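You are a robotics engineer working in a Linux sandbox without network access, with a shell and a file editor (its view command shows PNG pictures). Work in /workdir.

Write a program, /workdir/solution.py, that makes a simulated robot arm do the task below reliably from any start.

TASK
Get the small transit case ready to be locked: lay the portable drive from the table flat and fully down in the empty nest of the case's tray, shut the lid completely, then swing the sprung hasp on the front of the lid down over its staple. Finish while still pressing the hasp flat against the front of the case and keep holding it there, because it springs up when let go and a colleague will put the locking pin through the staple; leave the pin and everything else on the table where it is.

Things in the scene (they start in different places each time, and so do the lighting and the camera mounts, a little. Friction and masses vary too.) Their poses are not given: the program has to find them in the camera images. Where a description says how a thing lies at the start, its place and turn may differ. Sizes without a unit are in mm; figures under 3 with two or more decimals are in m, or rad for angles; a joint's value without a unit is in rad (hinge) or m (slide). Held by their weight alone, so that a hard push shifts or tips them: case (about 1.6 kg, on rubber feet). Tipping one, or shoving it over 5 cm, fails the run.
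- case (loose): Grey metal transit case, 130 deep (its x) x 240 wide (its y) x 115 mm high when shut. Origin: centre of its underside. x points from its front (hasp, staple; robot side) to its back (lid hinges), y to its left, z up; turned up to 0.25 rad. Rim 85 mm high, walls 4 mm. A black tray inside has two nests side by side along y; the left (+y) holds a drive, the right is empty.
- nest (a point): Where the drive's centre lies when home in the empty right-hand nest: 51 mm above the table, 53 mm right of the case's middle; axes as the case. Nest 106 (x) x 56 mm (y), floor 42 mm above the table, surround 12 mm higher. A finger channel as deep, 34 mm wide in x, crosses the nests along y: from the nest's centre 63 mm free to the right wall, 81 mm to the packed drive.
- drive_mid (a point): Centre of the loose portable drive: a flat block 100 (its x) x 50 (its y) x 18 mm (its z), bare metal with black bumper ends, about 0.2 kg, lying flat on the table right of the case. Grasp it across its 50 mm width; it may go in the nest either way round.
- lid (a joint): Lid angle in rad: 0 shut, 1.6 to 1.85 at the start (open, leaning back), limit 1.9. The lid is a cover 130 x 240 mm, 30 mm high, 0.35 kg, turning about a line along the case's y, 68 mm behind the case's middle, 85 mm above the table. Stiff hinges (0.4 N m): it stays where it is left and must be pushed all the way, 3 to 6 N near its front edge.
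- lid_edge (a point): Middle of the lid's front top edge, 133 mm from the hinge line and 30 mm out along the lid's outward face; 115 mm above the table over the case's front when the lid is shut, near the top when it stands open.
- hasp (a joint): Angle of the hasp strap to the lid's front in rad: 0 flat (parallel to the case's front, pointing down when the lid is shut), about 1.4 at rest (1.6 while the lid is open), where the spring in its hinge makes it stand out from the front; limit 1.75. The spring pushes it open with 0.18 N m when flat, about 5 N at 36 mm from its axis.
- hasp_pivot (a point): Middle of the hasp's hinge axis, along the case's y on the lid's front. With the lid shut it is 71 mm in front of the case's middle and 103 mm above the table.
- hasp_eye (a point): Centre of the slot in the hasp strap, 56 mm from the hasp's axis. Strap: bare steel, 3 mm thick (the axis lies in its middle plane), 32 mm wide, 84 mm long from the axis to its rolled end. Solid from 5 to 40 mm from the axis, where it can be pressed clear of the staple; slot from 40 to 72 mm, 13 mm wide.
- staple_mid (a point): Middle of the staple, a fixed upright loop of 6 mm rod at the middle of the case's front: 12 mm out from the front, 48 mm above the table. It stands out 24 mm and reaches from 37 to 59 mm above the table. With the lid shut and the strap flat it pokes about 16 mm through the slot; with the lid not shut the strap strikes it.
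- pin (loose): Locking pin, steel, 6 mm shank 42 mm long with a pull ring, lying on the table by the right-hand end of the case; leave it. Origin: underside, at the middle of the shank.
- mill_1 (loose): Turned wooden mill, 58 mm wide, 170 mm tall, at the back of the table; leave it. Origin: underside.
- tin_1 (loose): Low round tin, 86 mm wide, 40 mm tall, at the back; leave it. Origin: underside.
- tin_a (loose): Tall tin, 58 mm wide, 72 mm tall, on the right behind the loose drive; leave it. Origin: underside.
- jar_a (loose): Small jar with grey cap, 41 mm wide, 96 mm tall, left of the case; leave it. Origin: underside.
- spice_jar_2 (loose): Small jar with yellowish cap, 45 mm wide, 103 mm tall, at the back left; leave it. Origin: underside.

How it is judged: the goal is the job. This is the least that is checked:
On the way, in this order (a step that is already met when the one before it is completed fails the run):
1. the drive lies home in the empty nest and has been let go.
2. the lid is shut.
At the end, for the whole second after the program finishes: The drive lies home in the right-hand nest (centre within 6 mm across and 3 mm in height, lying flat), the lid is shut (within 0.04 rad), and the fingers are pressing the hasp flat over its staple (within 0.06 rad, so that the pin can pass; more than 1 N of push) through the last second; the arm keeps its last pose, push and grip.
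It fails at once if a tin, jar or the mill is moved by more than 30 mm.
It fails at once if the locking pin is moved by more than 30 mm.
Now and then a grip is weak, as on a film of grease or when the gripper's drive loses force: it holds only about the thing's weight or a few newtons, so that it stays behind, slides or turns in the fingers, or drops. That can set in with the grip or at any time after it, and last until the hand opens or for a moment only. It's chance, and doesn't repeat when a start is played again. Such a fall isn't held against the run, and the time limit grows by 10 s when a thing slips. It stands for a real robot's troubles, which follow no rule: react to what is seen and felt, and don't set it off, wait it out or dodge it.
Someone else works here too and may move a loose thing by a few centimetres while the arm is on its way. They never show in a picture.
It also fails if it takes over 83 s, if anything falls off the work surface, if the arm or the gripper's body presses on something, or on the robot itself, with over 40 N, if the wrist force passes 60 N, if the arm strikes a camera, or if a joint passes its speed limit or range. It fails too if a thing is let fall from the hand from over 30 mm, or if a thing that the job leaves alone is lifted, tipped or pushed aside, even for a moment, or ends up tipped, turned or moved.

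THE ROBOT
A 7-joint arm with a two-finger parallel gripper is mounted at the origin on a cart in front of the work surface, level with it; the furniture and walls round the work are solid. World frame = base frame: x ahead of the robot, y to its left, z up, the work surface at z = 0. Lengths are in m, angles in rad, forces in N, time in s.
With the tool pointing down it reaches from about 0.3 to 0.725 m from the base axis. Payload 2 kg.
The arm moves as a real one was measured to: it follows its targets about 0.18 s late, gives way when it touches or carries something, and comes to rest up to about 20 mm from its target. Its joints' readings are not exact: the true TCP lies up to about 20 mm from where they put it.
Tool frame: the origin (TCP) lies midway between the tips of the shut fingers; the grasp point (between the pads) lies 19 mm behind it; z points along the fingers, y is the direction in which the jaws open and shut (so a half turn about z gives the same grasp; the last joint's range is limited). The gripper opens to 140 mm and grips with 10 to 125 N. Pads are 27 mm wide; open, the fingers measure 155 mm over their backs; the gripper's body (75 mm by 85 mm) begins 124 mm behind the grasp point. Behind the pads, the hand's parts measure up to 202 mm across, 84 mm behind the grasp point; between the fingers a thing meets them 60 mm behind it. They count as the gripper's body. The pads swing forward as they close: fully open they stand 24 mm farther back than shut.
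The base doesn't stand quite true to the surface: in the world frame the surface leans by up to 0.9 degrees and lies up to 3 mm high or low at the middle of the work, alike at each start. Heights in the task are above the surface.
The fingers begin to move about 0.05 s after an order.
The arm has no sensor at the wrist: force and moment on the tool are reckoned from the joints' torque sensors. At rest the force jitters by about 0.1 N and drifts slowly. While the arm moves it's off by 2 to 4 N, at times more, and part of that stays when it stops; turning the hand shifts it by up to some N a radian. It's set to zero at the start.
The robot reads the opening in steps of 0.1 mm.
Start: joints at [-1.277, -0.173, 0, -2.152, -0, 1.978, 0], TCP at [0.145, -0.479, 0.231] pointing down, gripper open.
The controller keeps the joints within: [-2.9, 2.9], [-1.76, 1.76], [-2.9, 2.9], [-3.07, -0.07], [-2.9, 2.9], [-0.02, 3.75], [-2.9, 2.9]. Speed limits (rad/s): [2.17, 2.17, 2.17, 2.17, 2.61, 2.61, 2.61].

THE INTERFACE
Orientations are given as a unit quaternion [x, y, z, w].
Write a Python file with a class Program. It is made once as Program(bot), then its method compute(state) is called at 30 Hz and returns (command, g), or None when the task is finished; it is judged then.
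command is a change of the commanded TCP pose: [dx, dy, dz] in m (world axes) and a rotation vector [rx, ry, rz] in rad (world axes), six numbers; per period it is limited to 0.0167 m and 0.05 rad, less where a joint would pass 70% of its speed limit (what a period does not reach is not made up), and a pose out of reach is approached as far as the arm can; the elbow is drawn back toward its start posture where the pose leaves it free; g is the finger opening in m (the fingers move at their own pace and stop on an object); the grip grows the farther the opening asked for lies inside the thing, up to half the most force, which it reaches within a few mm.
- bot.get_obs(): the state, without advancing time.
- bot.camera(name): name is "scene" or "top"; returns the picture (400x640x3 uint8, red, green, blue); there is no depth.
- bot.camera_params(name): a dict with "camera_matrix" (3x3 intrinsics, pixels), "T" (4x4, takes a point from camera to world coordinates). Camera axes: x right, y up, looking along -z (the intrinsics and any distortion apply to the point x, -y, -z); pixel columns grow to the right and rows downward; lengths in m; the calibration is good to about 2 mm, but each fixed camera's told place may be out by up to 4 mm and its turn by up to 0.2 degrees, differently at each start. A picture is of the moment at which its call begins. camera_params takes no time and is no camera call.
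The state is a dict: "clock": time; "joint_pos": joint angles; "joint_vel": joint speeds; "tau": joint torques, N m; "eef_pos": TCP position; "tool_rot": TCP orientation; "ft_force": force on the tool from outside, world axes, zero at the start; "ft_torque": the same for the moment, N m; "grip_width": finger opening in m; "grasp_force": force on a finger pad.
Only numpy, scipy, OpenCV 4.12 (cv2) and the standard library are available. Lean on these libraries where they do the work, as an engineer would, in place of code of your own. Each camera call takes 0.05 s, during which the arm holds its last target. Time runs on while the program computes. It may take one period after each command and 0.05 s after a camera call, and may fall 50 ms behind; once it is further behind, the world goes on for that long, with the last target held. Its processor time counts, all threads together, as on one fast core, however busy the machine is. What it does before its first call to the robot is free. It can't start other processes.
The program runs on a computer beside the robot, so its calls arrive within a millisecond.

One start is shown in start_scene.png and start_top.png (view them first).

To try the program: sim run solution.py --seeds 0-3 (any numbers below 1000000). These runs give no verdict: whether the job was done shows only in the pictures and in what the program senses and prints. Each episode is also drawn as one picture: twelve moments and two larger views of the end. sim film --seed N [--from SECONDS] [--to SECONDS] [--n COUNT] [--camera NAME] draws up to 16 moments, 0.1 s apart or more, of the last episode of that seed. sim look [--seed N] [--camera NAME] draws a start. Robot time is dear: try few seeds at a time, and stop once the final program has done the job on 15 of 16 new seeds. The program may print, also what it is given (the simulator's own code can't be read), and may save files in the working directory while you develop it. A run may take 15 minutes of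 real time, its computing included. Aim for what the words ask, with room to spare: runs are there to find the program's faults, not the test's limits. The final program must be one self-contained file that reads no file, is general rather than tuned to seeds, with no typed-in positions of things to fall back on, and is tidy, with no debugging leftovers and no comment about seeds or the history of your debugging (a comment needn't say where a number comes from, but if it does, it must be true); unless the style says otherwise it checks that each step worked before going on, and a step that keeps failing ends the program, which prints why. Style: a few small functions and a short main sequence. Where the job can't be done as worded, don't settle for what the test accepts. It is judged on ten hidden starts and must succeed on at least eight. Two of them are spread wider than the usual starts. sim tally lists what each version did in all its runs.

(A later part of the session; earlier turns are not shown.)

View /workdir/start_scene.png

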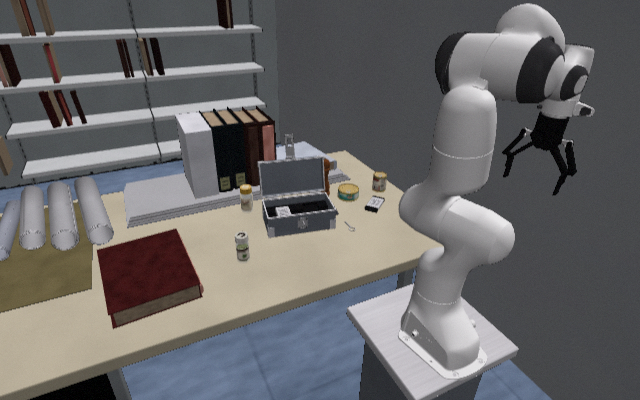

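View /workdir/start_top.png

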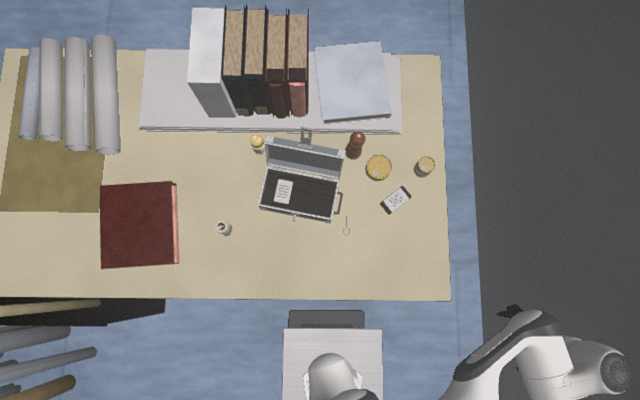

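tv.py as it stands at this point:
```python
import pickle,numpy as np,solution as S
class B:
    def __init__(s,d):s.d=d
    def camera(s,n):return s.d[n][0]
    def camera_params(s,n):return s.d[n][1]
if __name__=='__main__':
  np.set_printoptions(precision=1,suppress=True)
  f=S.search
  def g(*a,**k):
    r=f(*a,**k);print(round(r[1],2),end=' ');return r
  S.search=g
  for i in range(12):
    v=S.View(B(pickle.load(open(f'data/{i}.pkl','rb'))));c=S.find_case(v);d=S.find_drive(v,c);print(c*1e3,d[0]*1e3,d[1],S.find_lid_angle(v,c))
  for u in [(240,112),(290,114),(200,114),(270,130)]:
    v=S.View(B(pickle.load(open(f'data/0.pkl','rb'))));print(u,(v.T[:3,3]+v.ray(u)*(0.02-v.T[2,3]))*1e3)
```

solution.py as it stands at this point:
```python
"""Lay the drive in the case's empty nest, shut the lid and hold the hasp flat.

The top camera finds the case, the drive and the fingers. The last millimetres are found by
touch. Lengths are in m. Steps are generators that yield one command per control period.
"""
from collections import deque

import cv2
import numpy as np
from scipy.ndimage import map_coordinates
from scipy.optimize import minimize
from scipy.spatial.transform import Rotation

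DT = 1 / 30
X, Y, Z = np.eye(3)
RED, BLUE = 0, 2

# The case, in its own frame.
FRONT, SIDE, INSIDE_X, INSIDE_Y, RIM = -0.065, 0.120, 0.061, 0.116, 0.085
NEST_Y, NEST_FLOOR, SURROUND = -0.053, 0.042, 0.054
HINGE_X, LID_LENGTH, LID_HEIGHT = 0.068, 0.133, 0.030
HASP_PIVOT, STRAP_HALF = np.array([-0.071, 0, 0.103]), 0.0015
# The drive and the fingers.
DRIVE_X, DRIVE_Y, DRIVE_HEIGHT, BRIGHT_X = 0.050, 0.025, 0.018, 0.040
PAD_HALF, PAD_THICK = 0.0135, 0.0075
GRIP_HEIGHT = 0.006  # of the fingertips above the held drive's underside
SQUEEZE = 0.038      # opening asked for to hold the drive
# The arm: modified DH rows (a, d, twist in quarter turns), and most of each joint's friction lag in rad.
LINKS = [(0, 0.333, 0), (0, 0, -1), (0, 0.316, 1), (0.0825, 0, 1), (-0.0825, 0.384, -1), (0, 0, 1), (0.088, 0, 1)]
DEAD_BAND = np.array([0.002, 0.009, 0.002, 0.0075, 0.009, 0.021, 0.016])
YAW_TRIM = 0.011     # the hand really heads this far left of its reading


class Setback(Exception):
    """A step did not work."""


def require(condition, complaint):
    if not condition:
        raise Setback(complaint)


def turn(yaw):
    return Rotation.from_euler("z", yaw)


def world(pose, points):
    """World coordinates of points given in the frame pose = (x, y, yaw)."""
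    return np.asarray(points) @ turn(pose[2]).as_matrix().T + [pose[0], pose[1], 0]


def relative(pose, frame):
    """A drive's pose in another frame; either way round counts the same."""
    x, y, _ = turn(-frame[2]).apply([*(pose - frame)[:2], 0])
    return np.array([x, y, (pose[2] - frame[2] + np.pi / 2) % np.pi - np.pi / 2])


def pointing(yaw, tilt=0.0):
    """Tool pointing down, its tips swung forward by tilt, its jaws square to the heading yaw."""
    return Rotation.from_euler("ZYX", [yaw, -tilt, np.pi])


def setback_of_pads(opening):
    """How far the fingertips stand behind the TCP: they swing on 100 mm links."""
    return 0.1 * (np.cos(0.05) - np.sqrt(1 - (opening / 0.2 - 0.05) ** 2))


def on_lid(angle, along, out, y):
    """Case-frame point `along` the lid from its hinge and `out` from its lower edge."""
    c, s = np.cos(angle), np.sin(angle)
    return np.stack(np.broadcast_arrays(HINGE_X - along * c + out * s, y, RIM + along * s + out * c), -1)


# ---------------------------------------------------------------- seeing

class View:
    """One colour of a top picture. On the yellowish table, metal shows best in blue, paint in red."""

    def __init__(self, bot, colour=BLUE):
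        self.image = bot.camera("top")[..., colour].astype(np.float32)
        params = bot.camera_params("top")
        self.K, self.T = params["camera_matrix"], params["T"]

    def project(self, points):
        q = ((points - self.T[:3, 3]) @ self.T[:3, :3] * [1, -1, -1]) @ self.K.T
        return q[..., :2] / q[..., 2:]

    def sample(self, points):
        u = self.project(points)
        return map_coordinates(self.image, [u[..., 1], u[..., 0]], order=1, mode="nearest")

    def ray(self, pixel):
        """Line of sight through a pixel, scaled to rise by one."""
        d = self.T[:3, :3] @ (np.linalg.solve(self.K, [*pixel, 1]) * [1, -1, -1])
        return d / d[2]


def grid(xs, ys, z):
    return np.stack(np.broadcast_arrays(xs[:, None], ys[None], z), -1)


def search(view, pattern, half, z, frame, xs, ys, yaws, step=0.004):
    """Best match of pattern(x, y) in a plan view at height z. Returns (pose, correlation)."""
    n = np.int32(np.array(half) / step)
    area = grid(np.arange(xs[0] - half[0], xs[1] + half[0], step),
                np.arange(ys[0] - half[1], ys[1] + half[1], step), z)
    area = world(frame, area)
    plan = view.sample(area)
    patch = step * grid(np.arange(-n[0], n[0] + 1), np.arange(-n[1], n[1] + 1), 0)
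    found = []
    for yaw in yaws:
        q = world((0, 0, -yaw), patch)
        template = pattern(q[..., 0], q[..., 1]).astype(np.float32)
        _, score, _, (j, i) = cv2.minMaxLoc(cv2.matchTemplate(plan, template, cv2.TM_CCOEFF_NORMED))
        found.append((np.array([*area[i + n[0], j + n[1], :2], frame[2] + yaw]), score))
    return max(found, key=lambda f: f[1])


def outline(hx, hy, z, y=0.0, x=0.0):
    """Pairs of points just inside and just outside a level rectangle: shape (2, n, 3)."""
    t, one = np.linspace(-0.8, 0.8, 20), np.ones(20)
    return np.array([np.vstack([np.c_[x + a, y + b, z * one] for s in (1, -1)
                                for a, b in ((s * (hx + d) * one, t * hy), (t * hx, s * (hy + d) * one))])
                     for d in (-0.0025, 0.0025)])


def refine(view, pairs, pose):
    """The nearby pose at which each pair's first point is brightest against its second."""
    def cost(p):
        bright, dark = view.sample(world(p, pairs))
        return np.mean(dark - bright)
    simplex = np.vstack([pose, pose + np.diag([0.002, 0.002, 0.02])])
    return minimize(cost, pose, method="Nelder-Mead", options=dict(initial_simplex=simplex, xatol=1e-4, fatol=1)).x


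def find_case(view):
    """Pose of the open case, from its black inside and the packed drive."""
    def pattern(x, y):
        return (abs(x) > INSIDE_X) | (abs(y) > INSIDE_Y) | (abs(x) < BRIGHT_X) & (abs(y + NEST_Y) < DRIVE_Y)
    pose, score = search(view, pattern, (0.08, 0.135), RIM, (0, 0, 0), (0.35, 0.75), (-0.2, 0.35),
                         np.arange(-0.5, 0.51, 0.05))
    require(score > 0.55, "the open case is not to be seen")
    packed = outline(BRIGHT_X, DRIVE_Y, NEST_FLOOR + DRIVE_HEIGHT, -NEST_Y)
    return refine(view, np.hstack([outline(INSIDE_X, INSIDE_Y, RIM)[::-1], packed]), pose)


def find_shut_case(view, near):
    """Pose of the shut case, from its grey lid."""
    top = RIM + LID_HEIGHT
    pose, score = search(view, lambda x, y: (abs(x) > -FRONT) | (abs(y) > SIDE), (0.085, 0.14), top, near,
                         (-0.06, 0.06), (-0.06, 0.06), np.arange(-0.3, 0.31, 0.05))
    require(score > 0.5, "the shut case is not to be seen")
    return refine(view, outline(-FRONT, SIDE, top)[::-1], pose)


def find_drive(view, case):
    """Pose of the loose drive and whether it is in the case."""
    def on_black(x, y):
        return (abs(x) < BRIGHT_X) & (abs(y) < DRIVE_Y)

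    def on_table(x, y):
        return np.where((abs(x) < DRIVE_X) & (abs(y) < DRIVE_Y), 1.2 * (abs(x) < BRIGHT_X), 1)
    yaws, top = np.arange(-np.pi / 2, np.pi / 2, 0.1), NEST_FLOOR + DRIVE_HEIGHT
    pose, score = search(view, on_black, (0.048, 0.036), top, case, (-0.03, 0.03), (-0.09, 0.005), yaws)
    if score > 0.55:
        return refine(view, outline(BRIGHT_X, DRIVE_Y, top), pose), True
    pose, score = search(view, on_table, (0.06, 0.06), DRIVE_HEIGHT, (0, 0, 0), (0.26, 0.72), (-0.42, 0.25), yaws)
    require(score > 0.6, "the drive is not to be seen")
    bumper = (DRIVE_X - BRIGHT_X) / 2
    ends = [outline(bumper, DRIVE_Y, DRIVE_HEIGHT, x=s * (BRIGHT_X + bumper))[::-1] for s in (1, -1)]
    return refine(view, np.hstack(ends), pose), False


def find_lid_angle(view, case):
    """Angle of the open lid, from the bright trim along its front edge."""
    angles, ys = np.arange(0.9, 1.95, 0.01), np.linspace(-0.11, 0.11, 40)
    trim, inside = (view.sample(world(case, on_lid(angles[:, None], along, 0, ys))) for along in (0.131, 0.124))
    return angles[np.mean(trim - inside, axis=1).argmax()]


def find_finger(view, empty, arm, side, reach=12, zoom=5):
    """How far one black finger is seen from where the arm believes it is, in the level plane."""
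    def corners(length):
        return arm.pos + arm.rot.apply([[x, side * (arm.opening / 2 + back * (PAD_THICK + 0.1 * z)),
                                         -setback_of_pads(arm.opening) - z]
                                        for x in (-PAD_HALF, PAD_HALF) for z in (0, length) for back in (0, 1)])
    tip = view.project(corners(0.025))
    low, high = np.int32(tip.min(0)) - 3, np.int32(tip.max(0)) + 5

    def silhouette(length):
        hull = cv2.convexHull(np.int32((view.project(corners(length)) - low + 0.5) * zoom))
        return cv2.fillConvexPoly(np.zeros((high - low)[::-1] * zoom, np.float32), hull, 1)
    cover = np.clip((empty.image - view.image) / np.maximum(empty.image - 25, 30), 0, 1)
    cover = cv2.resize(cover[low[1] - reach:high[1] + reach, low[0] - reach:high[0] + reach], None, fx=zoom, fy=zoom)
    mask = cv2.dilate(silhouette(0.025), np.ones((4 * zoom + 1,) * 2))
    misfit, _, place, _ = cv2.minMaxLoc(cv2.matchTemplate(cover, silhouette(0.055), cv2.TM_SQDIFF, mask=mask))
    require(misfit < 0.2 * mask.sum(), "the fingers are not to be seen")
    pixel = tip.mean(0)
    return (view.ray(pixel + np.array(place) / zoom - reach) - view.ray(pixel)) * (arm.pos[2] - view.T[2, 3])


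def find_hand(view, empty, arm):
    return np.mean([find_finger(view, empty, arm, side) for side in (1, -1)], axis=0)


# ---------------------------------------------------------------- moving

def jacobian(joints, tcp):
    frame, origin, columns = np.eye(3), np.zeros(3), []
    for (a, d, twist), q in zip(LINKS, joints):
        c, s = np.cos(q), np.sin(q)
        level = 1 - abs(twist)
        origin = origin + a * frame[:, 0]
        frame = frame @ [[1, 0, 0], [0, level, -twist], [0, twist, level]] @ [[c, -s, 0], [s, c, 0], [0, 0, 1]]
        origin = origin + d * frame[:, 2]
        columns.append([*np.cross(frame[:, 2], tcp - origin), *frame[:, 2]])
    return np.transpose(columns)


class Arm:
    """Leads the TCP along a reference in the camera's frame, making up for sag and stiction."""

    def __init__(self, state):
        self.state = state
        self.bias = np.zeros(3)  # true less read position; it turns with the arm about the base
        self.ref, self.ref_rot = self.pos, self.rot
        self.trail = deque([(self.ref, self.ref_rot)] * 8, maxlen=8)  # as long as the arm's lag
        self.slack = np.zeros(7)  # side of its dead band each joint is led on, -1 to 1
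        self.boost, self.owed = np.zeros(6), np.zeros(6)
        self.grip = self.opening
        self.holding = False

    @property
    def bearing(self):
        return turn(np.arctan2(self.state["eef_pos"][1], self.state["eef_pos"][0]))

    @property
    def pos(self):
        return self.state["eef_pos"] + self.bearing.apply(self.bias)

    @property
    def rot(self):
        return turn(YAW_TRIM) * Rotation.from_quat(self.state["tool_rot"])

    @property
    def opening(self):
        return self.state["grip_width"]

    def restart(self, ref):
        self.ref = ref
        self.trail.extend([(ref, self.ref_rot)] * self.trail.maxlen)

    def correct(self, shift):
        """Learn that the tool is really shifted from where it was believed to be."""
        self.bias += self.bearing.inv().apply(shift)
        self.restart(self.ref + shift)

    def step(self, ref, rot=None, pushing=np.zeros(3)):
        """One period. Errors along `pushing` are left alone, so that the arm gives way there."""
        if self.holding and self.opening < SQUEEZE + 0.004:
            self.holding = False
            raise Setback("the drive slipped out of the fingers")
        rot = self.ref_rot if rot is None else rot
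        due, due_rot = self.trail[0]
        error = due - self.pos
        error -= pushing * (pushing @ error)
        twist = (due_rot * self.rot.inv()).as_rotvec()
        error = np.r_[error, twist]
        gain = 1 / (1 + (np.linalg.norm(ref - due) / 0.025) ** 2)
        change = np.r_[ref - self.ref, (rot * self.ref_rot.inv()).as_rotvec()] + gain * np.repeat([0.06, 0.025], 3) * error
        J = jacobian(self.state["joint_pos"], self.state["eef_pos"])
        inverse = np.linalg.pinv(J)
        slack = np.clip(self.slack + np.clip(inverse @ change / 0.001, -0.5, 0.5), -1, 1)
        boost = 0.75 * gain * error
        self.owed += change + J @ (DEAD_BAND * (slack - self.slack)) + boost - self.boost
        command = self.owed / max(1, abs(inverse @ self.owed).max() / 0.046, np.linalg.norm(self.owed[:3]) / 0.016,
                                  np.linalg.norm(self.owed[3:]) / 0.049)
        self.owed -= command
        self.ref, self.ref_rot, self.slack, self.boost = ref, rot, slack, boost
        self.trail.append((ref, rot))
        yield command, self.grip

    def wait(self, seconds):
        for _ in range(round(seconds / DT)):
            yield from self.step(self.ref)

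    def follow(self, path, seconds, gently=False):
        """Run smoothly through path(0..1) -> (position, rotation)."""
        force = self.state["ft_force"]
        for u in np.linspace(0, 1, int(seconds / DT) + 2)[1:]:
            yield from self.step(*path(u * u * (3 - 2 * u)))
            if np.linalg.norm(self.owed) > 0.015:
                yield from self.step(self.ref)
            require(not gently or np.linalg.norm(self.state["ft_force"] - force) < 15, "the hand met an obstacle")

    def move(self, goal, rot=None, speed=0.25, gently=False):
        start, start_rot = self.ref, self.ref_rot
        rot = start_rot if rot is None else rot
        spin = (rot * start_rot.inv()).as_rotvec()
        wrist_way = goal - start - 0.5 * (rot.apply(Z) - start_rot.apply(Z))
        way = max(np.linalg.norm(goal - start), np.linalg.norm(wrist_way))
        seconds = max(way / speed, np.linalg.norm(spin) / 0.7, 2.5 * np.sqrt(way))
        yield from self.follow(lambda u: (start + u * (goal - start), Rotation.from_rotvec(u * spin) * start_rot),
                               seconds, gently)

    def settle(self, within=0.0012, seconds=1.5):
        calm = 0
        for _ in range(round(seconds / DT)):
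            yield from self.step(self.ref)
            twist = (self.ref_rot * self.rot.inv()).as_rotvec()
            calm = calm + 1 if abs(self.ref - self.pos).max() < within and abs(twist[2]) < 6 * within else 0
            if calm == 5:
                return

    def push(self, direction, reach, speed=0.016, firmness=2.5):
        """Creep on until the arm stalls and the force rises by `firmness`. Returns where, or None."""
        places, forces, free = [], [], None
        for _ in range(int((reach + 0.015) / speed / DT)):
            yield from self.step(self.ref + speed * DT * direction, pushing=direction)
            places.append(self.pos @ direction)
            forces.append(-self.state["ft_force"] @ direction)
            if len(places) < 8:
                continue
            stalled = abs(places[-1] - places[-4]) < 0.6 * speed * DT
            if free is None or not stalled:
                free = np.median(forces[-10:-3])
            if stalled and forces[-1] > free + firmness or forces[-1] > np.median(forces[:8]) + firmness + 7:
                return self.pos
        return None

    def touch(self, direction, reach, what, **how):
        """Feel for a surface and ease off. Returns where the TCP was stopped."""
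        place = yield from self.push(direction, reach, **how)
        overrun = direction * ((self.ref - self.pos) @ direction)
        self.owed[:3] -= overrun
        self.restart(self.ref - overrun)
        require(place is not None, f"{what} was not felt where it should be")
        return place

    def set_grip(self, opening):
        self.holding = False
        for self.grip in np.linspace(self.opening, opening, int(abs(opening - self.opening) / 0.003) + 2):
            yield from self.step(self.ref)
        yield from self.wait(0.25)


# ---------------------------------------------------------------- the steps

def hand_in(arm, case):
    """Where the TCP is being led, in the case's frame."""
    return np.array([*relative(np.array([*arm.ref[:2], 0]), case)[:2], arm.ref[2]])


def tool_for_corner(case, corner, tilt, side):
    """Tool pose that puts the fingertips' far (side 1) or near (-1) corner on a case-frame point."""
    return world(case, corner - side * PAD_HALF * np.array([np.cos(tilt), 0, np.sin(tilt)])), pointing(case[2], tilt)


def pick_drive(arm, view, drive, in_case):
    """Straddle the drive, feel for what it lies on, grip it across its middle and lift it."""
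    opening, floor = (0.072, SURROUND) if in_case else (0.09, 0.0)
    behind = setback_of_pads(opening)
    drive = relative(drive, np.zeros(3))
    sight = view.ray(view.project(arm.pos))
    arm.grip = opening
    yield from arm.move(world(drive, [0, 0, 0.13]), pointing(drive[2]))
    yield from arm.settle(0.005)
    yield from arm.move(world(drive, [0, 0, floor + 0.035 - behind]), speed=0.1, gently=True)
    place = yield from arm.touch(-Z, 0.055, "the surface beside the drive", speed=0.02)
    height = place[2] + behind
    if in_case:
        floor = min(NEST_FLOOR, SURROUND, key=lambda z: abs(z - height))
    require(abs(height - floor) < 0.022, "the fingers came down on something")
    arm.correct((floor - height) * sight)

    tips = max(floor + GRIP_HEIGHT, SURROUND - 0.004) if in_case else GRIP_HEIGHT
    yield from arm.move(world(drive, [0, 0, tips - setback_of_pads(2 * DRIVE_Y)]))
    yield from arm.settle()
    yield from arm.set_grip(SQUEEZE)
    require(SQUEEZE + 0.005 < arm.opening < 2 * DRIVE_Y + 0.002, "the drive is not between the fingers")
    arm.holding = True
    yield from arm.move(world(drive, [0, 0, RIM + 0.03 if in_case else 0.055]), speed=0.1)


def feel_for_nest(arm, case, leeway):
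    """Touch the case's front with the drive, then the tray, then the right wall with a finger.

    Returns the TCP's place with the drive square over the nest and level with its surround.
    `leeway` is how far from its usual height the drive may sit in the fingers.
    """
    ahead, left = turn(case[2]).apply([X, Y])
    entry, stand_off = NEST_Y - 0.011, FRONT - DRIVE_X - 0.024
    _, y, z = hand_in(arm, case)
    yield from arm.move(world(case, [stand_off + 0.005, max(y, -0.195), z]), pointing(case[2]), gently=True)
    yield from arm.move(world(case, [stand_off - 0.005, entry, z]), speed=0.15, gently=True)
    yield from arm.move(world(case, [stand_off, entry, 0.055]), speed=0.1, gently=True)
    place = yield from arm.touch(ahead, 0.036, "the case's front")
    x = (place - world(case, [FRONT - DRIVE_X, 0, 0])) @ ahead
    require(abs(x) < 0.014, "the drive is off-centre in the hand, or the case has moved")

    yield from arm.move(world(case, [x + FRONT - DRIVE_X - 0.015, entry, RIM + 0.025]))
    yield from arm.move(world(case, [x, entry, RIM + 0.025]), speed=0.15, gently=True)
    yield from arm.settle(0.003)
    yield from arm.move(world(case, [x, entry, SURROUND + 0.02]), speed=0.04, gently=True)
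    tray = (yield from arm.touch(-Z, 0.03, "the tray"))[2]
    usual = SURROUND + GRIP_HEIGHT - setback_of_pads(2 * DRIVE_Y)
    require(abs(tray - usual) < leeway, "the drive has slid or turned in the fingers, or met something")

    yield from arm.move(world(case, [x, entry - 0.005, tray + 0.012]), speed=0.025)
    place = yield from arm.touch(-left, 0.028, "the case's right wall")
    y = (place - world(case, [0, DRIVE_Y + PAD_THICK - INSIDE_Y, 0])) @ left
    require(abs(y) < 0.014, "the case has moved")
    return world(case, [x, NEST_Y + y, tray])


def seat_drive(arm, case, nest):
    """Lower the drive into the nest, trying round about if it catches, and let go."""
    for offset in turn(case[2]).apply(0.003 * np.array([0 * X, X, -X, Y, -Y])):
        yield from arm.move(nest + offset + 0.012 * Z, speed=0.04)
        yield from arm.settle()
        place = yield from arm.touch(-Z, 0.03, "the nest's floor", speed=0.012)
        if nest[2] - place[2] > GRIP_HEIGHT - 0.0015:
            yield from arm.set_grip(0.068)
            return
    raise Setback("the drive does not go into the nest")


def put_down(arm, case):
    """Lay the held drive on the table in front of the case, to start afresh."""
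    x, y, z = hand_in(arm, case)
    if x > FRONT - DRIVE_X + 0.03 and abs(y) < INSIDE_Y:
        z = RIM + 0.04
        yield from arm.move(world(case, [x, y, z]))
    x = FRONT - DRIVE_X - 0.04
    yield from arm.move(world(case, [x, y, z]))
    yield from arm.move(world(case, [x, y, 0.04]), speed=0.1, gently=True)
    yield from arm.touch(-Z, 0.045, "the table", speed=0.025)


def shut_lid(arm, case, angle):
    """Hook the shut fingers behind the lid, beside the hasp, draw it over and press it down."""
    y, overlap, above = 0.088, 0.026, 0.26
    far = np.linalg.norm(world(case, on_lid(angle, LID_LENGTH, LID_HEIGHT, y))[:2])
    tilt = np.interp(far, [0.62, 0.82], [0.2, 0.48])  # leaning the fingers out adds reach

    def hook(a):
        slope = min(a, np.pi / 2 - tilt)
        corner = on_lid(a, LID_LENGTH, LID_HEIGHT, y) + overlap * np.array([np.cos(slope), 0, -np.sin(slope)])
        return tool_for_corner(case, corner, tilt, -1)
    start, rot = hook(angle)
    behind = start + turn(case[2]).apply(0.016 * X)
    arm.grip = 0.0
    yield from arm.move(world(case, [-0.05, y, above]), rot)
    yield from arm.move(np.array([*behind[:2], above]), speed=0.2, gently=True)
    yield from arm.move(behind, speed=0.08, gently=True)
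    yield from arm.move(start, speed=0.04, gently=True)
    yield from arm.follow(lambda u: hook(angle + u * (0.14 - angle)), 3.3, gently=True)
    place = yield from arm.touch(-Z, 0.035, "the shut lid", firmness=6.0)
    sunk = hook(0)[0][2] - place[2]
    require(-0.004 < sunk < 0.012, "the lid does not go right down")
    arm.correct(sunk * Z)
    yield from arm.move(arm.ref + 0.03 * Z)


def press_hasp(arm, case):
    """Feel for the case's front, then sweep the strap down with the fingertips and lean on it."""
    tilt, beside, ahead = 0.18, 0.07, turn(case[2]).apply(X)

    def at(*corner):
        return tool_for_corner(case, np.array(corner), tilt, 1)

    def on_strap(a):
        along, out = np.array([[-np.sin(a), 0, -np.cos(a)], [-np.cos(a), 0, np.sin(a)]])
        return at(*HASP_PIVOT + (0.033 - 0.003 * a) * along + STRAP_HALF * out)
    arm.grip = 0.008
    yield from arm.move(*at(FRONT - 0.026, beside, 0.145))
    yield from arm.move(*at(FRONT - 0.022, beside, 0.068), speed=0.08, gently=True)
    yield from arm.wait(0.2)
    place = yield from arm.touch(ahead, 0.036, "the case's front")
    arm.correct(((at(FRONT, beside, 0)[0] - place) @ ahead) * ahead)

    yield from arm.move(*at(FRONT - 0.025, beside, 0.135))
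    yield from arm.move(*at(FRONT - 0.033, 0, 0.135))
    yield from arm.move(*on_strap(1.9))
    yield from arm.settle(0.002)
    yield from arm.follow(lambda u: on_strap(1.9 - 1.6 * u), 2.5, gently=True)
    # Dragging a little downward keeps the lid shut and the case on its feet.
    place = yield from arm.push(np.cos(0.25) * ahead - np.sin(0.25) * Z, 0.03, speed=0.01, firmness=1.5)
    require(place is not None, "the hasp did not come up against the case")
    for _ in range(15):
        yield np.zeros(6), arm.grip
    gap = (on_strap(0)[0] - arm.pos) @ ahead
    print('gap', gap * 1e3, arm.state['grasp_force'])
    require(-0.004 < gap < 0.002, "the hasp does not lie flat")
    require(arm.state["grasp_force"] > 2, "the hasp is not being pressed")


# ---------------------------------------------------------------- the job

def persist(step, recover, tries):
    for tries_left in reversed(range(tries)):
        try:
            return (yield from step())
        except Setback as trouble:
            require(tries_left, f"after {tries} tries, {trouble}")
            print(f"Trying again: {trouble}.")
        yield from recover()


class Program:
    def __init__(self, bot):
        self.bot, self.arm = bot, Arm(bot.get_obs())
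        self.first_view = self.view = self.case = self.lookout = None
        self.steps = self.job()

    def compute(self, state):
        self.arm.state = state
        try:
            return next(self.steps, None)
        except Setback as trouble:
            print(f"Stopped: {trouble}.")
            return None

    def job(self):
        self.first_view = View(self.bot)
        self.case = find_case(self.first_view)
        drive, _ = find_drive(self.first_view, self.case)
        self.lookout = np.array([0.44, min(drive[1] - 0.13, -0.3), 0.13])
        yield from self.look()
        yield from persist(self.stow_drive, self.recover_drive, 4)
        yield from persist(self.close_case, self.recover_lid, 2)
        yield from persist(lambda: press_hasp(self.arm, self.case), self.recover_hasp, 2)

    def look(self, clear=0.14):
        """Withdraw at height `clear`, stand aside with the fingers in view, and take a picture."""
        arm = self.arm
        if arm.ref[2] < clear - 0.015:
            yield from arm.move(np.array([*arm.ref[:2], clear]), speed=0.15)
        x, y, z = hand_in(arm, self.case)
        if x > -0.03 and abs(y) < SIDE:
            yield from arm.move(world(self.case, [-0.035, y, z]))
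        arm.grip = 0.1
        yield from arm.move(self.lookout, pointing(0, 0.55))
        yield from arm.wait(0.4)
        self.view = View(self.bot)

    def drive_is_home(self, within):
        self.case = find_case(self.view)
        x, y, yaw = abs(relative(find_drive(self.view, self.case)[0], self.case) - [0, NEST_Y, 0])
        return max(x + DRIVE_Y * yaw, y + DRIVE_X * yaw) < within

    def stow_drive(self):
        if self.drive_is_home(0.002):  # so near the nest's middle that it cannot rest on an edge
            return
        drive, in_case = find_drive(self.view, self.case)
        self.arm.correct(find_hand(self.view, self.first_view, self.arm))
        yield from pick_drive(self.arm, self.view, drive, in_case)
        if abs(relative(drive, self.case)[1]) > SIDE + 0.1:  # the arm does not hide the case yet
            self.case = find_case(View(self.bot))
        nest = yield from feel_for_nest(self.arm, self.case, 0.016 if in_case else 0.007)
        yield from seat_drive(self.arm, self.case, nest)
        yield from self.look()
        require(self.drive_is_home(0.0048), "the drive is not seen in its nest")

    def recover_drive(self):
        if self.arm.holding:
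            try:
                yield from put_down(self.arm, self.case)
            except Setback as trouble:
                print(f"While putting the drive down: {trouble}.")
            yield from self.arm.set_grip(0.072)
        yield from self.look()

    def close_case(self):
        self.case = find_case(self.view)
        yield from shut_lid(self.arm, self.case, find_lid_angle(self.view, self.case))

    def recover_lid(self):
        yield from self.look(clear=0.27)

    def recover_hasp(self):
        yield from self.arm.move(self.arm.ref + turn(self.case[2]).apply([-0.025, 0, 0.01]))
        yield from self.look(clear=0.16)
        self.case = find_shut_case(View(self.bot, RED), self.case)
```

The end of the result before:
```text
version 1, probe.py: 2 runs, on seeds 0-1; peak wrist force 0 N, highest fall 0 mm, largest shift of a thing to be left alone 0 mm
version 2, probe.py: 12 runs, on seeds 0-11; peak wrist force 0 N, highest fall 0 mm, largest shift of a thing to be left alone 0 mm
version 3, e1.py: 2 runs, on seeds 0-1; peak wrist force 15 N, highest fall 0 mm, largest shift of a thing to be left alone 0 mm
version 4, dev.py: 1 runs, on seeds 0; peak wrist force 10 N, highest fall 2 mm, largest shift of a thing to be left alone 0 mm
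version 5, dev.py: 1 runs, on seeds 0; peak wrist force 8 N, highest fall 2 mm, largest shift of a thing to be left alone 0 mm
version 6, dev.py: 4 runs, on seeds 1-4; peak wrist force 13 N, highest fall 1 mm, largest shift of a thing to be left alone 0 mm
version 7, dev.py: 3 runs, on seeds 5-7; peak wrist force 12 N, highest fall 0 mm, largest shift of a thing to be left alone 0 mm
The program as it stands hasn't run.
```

```bash
cd /workdir; python3 - <<'E'
s=open('solution.py').read()
def rep(a,b):
    global s
    assert a in s,a
    s=s.replace(a,b)
rep('''def require(condition''','''class WeakGrip(Setback):
    """The drive is still between the fingers, but they have lost their force."""


def require(condition''')
rep('''def turn(yaw):''','''def persist(step, recover, tries, trouble_kind=Setback):
    """Do a step, recovering and trying again when it fails."""
    for tries_left in reversed(range(tries)):
        try:
            return (yield from step())
        except trouble_kind as trouble:
            require(tries_left, f"after {tries} tries, {trouble}")
            print(f"Trying again: {trouble}.")
        yield from recover()


def turn(yaw):''')
a=s.rindex("def persist(");b=s.index("class Program")
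s=s[:a]+s[b:]
rep("SQUEEZE = 0.038 ","SQUEEZE = 0.040 ")
rep("self.opening < SQUEEZE + 0.004","self.opening < SQUEEZE + 0.003");rep("SQUEEZE + 0.005 <","SQUEEZE + 0.003 <")
rep('''def pick_drive(arm''','''def grip_drive(arm, place):
    """Close on the drive, with the fingertips ending up at `place`."""
    yield from arm.move(place - setback_of_pads(2 * DRIVE_Y) * Z)
    yield from arm.settle(0.0015, 1.0)
    yield from arm.set_grip(SQUEEZE)
    require(SQUEEZE + 0.003 < arm.opening < 2 * DRIVE_Y + 0.002, "the drive is not between the fingers")
    arm.holding = True


def set_down(arm):
    """Lower the held drive onto the table below and let go."""
    yield from arm.move(np.array([*arm.ref[:2], min(arm.ref[2], 0.03)]), speed=0.1, gently=True)
    yield from arm.touch(-Z, 0.035, "the table", speed=0.025)
    yield from arm.set_grip(0.07)


def regrip(arm):
    yield from set_down(arm)
    yield from grip_drive(arm, np.array([*arm.ref[:2], GRIP_HEIGHT]))


def pick_drive(arm''')
a=s.index("    yield from arm.move(world(drive, [0, 0, tips -");b=s.index("def feel_for_nest")
s=s[:a]+'''    yield from grip_drive(arm, world(drive, [0, 0, tips]))


def carry_to_front(arm, case):
    """Bring the drive low round the case's corner to its front, minding the grip."""
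    x, y, _ = hand_in(arm, case)
    in_case = x > FRONT and abs(y) < SIDE
    z = RIM + 0.03 if in_case else CARRY_HEIGHT
    for goal, rot in ((np.array([*arm.ref[:2], z]), None),
                      (world(case, [STAND_OFF, max(y, -0.22), z]), pointing(case[2])),
                      (world(case, [STAND_OFF - 0.005, ENTRY_Y, z]), None),
                      (world(case, [STAND_OFF, ENTRY_Y, CARRY_HEIGHT]), None)):
        for command in arm.move(goal, rot, speed=0.17, gently=True):
            yield command
            if not in_case and arm.state["grasp_force"] < 25 and arm.opening > 2 * DRIVE_Y - 0.003:
                raise WeakGrip("the grip has gone weak")


'''+s[b:]
a=s.index("    entry, stand_off = ");b=s.index('    place = yield from arm.touch(ahead, 0.036, "the case\'s front")\n    x =')
s=s[:a]+s[b:]
s=s.replace(", entry",", ENTRY_Y")
rep("# The arm: modified","""# Where the held drive's middle waits in front of the case and goes in, in the case's frame.
STAND_OFF, ENTRY_Y, CARRY_HEIGHT = FRONT - DRIVE_X - 0.024, NEST_Y - 0.011, 0.055
# The arm: modified""")
rep('''    yield from arm.move(world(case, [x, y, 0.04]), speed=0.1, gently=True)
    yield from arm.touch(-Z, 0.045, "the table", speed=0.025)
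''','''    yield from set_down(arm)
''')
rep('''                print(f"While putting the drive down: {trouble}.")
            yield from self.arm.set_grip(0.072)''','''                print(f"While putting the drive down: {trouble}.")
                yield from self.arm.set_grip(0.07)''')
rep('''        if abs(relative(drive, self.case)[1]) > SIDE + 0.1:  # the arm does not hide the case yet
            self.case = find_case(View(self.bot))
''','''        if abs(relative(drive, self.case)[1]) > SIDE + 0.1:  # the arm does not hide the case yet
            self.case = find_case(View(self.bot))
        yield from persist(lambda: carry_to_front(self.arm, self.case), lambda: regrip(self.arm), 4, WeakGrip)
''')
rep("grip it across its middle and lift it.","and grip it across its middle.")
open('solution.py','w').write(s)
E
cat > inj.py <<'E'
_I={}
def inject(s,r):
    if r is None:return r
    a=s.arm;t=a.state['clock'];x,y,_=relative(np.array([*a.pos[:2],0]),s.case) if s.case is not None else (0,0,0);z=a.pos[2]
    for i,(cond,g,dur) in enumerate(PLAN.get(s.key,[])):
        if i not in _I and a.holding and eval(cond):_I[i]=t;print(_t(),'INJECT',cond,g)
        if i in _I and t<_I[i]+dur and a.grip<.06:return r[0],g
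        if i in _I and a.grip>=.06:_I[i]=-99
    return r
E
cat solution.py devtail.py inj.py > dev.py; cat >> dev.py <<'E'
PLAN={2628166:[('x>-.01 and abs(y)<.1 and z<.085',.056,.3)],
2580841:[('x<-.12 and y>-.17',.0492,9),('x>-.122 and abs(y)<.1 and z<.07',.056,.3)],
2763160:[('x>-.055 and abs(y)<.1 and z>.09',.056,.3)]}
E
sim run dev.py --seeds 8-10
```

```text
seed 8: ran (57.03 s, 0.18 s of it while the program computed)
  peaks (forces smoothed over 0.04 s; joint_speed as a share of its limit): {'wrist_N': 10.59, 'joint_speed': 0.54}; upsets: ['drive was moved 16 mm at 2.4 s']
  printed:
      0.1 case [554.9  89.9 142. ] drive [ 518.3 -261.4 -235.3]
      2.5 case [555.   89.9 142.5] drive [ 527.5 -248.3 -230.4]
      2.5   correct [1.1 8.6 0. ]
      7.1   push [-0. -0. -1.] [ 527.7 -249.     2.3] off [ 0.2 -0.7  0. ] rot [ 4.9 -1.8  1.1] dF [-1.1 -0.8  5.5] g 2.5
      7.1   correct [  1.4  -3.7 -10.6]
     15.1   push [1.  0.1 0. ] [453.6  11.2  53.8] off [-0.1  0.5 -1.2] rot [1.5 7.7 0.8] dF [-0.2  0.6 -0.9] g 63.6
     18.0 INJECT x>-.01 and abs(y)<.1 and z<.085 0.056
    Trying again: the drive slipped out of the fingers.
     22.2 case [554.9  90.  141.4] drive IN CASE [ 2.2 -3.2  4. ]
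     22.2   correct [-0.  -0.3  0. ]
     27.7   push [-0. -0. -1.] [565.2  34.3  46. ] off [ 0.3 -0.4  0. ] rot [ 4.3  1.7 -0.4] dF [-0.2 -1.1  6.1] g 2.7
     27.7   correct [-0.4  1.2  3.2]
    Trying again: the drive is not between the fingers.
     33.3 case [555.2  90.  147. ] drive IN CASE [0.1 0.1 0.4]
     33.3 find_lid_angle 1650.000000000001
     43.0   push [-0. -0. -1.] [519.8 172.7 117.4] off [-1.9 -1.3  0. ] rot [-1.9  4.7  0.1] dF [-2.2 -1.5  9.1] g 3.4
     43.0   correct [0.  0.  1.4]
     48.0   push [1.  0.1 0. ] [475.7 148.4  65.1] off [ 0.1 -0.5 -0.5] rot [-2.   6.4 -4.6] dF [-1.6  2.2  3.5] g 1.3
     48.0   correct [-8.1 -1.2 -0. ]
     54.9   push [ 1.   0.1 -0.2] [470.5  77.5  66.1] off [-0.5  0.1 -1.7] rot [-0.6  4.2  0.3] dF [-5.2 -2.   0.7] g 3.6
    gap -0.273371781274 3.9251086138392566
    key 2628166 q4min -2.688645962483561 q4max -1.70551814284335
seed 9: ran (71.1 s, 0.25 s of it while the program computed)
  peaks (forces smoothed over 0.04 s; joint_speed as a share of its limit): {'wrist_N': 12.94, 'joint_speed': 0.5}; upsets: ['drive was moved 22 mm at 3.4 s']
  printed:
      0.1 case [549.3 138.5 136.9] drive [ 579.6 -236.1  263.8]
      2.5 case [549.2 138.5 137.1] drive [ 579.6 -236.1  261.6]
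      2.5   correct [ 3.6 11.7  0. ]
      7.2   push [-0. -0. -1.] [ 579.9 -236.7    3. ] off [ 0.3 -0.6  0. ] rot [ 6.8 -2.3 -0.4] dF [-3.1 -0.2  4.8] g 2.7
      7.2   correct [  1.6  -3.6 -11.3]
     11.9 INJECT x<-.12 and y>-.17 0.0492
    Trying again: the grip has gone weak.
     13.7   push [-0. -0. -1.] [418.4  21.7   2.3] off [-2.6 -0.5  0. ] rot [-1.   7.3 -0.4] dF [-3.7 -0.6  9.3] g 22.1
     18.4 INJECT x>-.122 and abs(y)<.1 and z<.07 0.056
    Trying again: the drive slipped out of the fingers.
     22.0 case [549.2 138.5 137.1] drive [418.4  52.3 374. ]
     22.0   correct [ 0.  -0.6  0. ]
     27.7   push [-0. -0. -1.] [418.7  52.2 -13.4] off [ 0.3 -0.2  0. ] rot [ 3.9  0.7 -1.2] dF [-3.3  1.9 14.1] g 6.8
     27.7   correct [-0.7  1.7  5.2]
     33.4   push [1.  0.1 0. ] [442.3  59.1  53.6] off [ 0.  -0.1 -1.4] rot [-0.3 10.6 -1.1] dF [-3.3 -1.8 -1.2] g 64.0
     37.7   push [-0. -0. -1.] [556.9  74.9  60.2] off [0.6 0.1 0. ] rot [ 0.7 -0.4  0.9] dF [0.3 0.  2.7] g 64.2
     39.5   push [ 0.1 -1.  -0. ] [556.6  56.1  71.8] off [-2.2 -0.3 -0.4] rot [-3.5  2.9 -1.1] dF [-0.5  3.1  2. ] g 66.6
     43.0   push [-0. -0. -1.] [555.6  86.8  48.1] off [1.  0.2 0. ] rot [ 0.8 -0.9  1. ] dF [-0.2 -0.   1.7] g 64.2
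     47.6 case [549.2 138.6 138.6] drive IN CASE [ 1.6 -0.4  0.4]
     47.6 find_lid_angle 1630.0000000000007
     57.3   push [-0. -0. -1.] [517.4 222.4 118.4] off [ 1.  -0.5  0. ] rot [ 2.1 -4.2 -0.2] dF [-10.4  -3.5  16.1] g 9.0
     57.3   correct [0.  0.  0.4]
     62.0   push [1.  0.1 0. ] [463.7 196.3  64.2] off [ 0.1 -1.1 -1.4] rot [-4.4  7.  -3.8] dF [-3.7 -0.7  2.6] g 2.0
     62.0   correct [-1.6 -0.2 -0. ]
     69.0   push [ 1.   0.1 -0.2] [465.  127.5  67.7] off [-0.1  0.6 -0. ] rot [ 0.9  1.3 -0.7] dF [-4.5  1.   3.5] g 4.0
    gap -0.8794886991167299 4.097290201498254
    key 2580841 q4min -2.752212205454244 q4max -1.6912615706657148
seed 10: ran (69.83 s, 0.28 s of it while the program computed)
  peaks (forces smoothed over 0.04 s; joint_speed as a share of its limit): {'wrist_N': 12.07, 'joint_speed': 0.57}
  printed:
      0.1 case [ 502.    63.7 -178. ] drive [ 499.4 -223.4 -101.1]
      2.6 case [ 502.    63.6 -177.2] drive [ 499.3 -223.4 -101.4]
      2.6   correct [-2.1 13.9  0. ]
      7.1   push [-0. -0. -1.] [ 499.7 -223.8    1.9] off [ 0.4 -0.4  0. ] rot [ 5.8 -2.7 -0. ] dF [-1.7 -0.3  5.2] g 2.7
      7.1   correct [  1.2  -3.1 -10.1]
     14.3   push [ 1.  -0.2  0. ] [378.2  20.7  54.1] off [-0.  -0.1 -0.9] rot [1.3 0.4 0.5] dF [-2.7  4.   2.5] g 63.6
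     15.7 INJECT x>-.055 and abs(y)<.1 and z>.09 0.056
    Trying again: the drive slipped out of the fingers.
     19.3 case [ 502.    63.7 -179.4] drive IN CASE [2.8 2.4 2.2]
     19.3   correct [ 0.9 -0.7  0. ]
     25.1   push [-0. -0. -1.] [495.9  13.3  34.4] off [ 0.2 -0.2  0. ] rot [ 3.5  0.8 -1.1] dF [-1.1  0.3  6.2] g 2.5
     25.1   correct [-0.4  0.9  2.8]
     31.5   push [ 1.  -0.2  0. ] [380.2  20.9  53.3] off [ 0.   0.1 -1.7] rot [0.1 3.1 1. ] dF [-2.6  1.4  0.5] g 62.1
     35.9   push [-0. -0. -1.] [494.1  -0.   63.3] off [ 0.8 -0.2  0. ] rot [-2.3  1.2 -0.7] dF [-0.7 -0.2  4.1] g 62.4
     37.9   push [-0.2 -1.  -0. ] [493.  -20.5  76.6] off [ 3.3 -0.6  1.3] rot [ 1.8 -4.   1. ] dF [ 0.8  4.5 -1.7] g 64.1
     42.7   push [-0. -0. -1.] [496.3  10.5  51.4] off [1.1 0.4 0. ] rot [ 2.7 -0.2 -0.8] dF [ 0.4 -1.2  2.7] g 62.4
     46.9 case [ 502.    63.7 -179.2] drive IN CASE [ 1.2  0.3 -1.3]
     46.9 find_lid_angle 1720.0000000000007
     56.7   push [-0. -0. -1.] [494.4 151.6 116.7] off [-3.  -2.4  0. ] rot [-4.4  6.6 -2.1] dF [-4.6  0.5  8.2] g 4.1
     56.7   correct [0.  0.  1.5]
     61.1   push [ 1.  -0.2  0. ] [437.1 144.6  62.3] off [-0.4 -1.9 -3.3] rot [-2.   6.9 -2.8] dF [-2.5  2.1 -0.5] g 1.3
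     61.1   correct [-0.  0. -0.]
     67.7   push [ 1.  -0.2 -0.2] [418.5  79.4  66.7] off [-0.1  0.7 -1. ] rot [-3.1  0.4  2.6] dF [-4.7  2.5  3.1] g 4.1
    gap -0.8346274477955853 4.233829529912327
    key 2763160 q4min -2.851720909904213 q4max -1.7388453169498388
seed 8 drawn, picture: /workdir/pics/film_28_8.png
seed 9 drawn, picture: /workdir/pics/film_28_9.png
seed 10 drawn, picture: /workdir/pics/film_28_10.png
3 run
```

```bash
cd /workdir; python3 - <<'E'
import pickle,numpy as np,cv2,solution as S
from tv import B
np.set_printoptions(precision=0,suppress=True,linewidth=160)
for k,t,d in((2728060,2.0,(508,-215)),(2882922,1.1,(354,-250)),(2628166,2.4,(518,-261)),(2580841,3.4,(580,-236))):
    log,pics=pickle.load(open(f'data/run_{k}.pkl','rb'))
    print(k,t,[(round(l['clock'],1),round(np.linalg.norm(l['eef_pos']*1e3-[*d,9]))) for l in log[::3] if t-.5<l['clock']<t+.4])
log,pics=pickle.load(open(f'data/run_2628166.pkl','rb'))
for l in log[::3]:
    if 27.5<l['clock']<31: print('%.2f'%l['clock'],l['pos']*1e3,l['ref']*1e3,l['ft_force'],round(l['grip_width']*1e3,1),round(l['grasp_force'],1))
out=[]
for k in(2628166,2580841,2763160):
    log,pics=pickle.load(open(f'data/run_{k}.pkl','rb'))
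    P=[p for n,o,p in pics if n=='look'][:2]
    out.append(np.hstack([cv2.resize(p['top'][0][120:300,240:500,::-1],None,fx=2.6,fy=2.6,interpolation=cv2.INTER_CUBIC) for p in P]+[cv2.resize(P[1]['scene'][0][160:260,240:340,::-1],(468,468),interpolation=cv2.INTER_CUBIC)]))
cv2.imwrite('z.png',np.vstack(out))
E
```

View /workdir/z.png

```text
2728060 2.0 [(1.6, 283), (1.6, 261), (1.8, 241), (1.9, 223), (1.9, 209), (2.0, 200), (2.1, 194), (2.2, 191), (2.4, 189)]
2882922 1.1 [(0.7, 365), (0.8, 352), (0.8, 337), (0.9, 321), (1.1, 304), (1.1, 286), (1.2, 269), (1.4, 252), (1.4, 235)]
2628166 2.4 [(1.9, 215), (2.0, 207), (2.1, 202), (2.2, 198), (2.4, 196), (2.5, 194), (2.8, 194)]
2580841 3.4 [(3.0, 226), (3.1, 225), (3.2, 221), (3.3, 214), (3.4, 205), (3.5, 192), (3.6, 176), (3.7, 164), (3.8, 154)]
27.57 [565.  34.  46.] [565.  35.  42.] [4. 2. 2.] 72.0 1.4
27.68 [565.  35.  49.] [565.  36.  50.] [3. 2. 6.] 72.0 2.7
27.77 [565.  35.  49.] [565.  35.  54.] [3. 2. 6.] 72.0 2.7
27.88 [565.  35.  50.] [565.  35.  58.] [ 4.  2. -0.] 72.0 0.0
27.98 [567.  35.  53.] [565.  35.  58.] [ 3.  2. -0.] 72.0 0.0
28.07 [569.  35.  56.] [565.  35.  58.] [4. 2. 1.] 72.0 0.0
28.18 [570.  35.  58.] [565.  35.  58.] [3. 2. 0.] 72.0 0.0
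28.27 [568.  34.  58.] [565.  35.  58.] [ 4.  2. -0.] 72.0 0.0
28.38 [564.  34.  57.] [565.  35.  58.] [3. 2. 0.] 72.0 0.0
28.48 [563.  34.  57.] [565.  35.  58.] [4. 2. 0.] 72.0 0.0
28.57 [563.  34.  57.] [565.  35.  58.] [3. 2. 0.] 72.0 0.0
28.68 [564.  34.  58.] [565.  35.  58.] [3. 2. 0.] 72.0 0.0
28.77 [565.  34.  59.] [565.  35.  58.] [ 2.  2. -1.] 72.0 0.0
28.88 [565.  34.  59.] [565.  35.  58.] [ 2.  2. -0.] 67.5 0.0
28.98 [565.  34.  59.] [565.  35.  58.] [ 2.  2. -1.] 58.6 0.0
29.07 [565.  34.  59.] [565.  35.  58.] [ 3.  1. -0.] 50.0 0.1
29.18 [565.  34.  59.] [565.  35.  58.] [ 3.  1. -0.] 41.3 0.0
29.27 [565.  34.  59.] [565.  35.  58.] [ 2.  1. -0.] 40.0 0.0
29.38 [566.  34.  59.] [565.  35.  58.] [ 3.  1. -1.] 40.0 0.0
29.48 [566.  35.  59.] [565.  35.  62.] [3. 1. 1.] 40.0 1.2
29.57 [566.  35.  59.] [565.  35.  73.] [2. 1. 0.] 40.0 0.5
29.68 [567.  35.  61.] [565.  35.  88.] [ 3.  0. -2.] 40.0 0.0
29.77 [568.  35.  67.] [565.  35. 105.] [ 3.  2. -3.] 40.0 0.0
29.88 [568.  35.  80.] [565.  35. 120.] [ 2.  1. -1.] 40.0 0.0
29.98 [569.  34.  97.] [565.  35. 133.] [ 4.  1. -2.] 40.0 0.0
30.07 [569.  34. 115.] [565.  35. 140.] [3. 0. 2.] 40.0 0.0
30.18 [569.  34. 131.] [563.  34. 140.] [5. 2. 1.] 40.0 0.0
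30.27 [569.  34. 140.] [555.  33. 140.] [3. 2. 1.] 40.0 0.0
30.38 [569.  35. 142.] [545.  32. 140.] [5. 2. 1.] 40.0 0.0
30.48 [565.  34. 140.] [535.  30. 140.] [ 5.  2. -0.] 40.0 0.0
30.57 [557.  31. 137.] [529.  29. 140.] [ 6.  2. -1.] 40.0 0.0
30.68 [548.  29. 136.] [528.  28. 140.] [ 6.  1. -1.] 40.0 0.0
30.77 [539.  28. 138.] [527.  23. 140.] [ 5.  1. -1.] 58.2 0.0
30.88 [533.  27. 141.] [525.  13. 140.] [ 4.  2. -1.] 83.2 0.0
30.98 [529.  24. 143.] [522.  -1. 139.] [ 5.  3. -2.] 99.9 0.0
```

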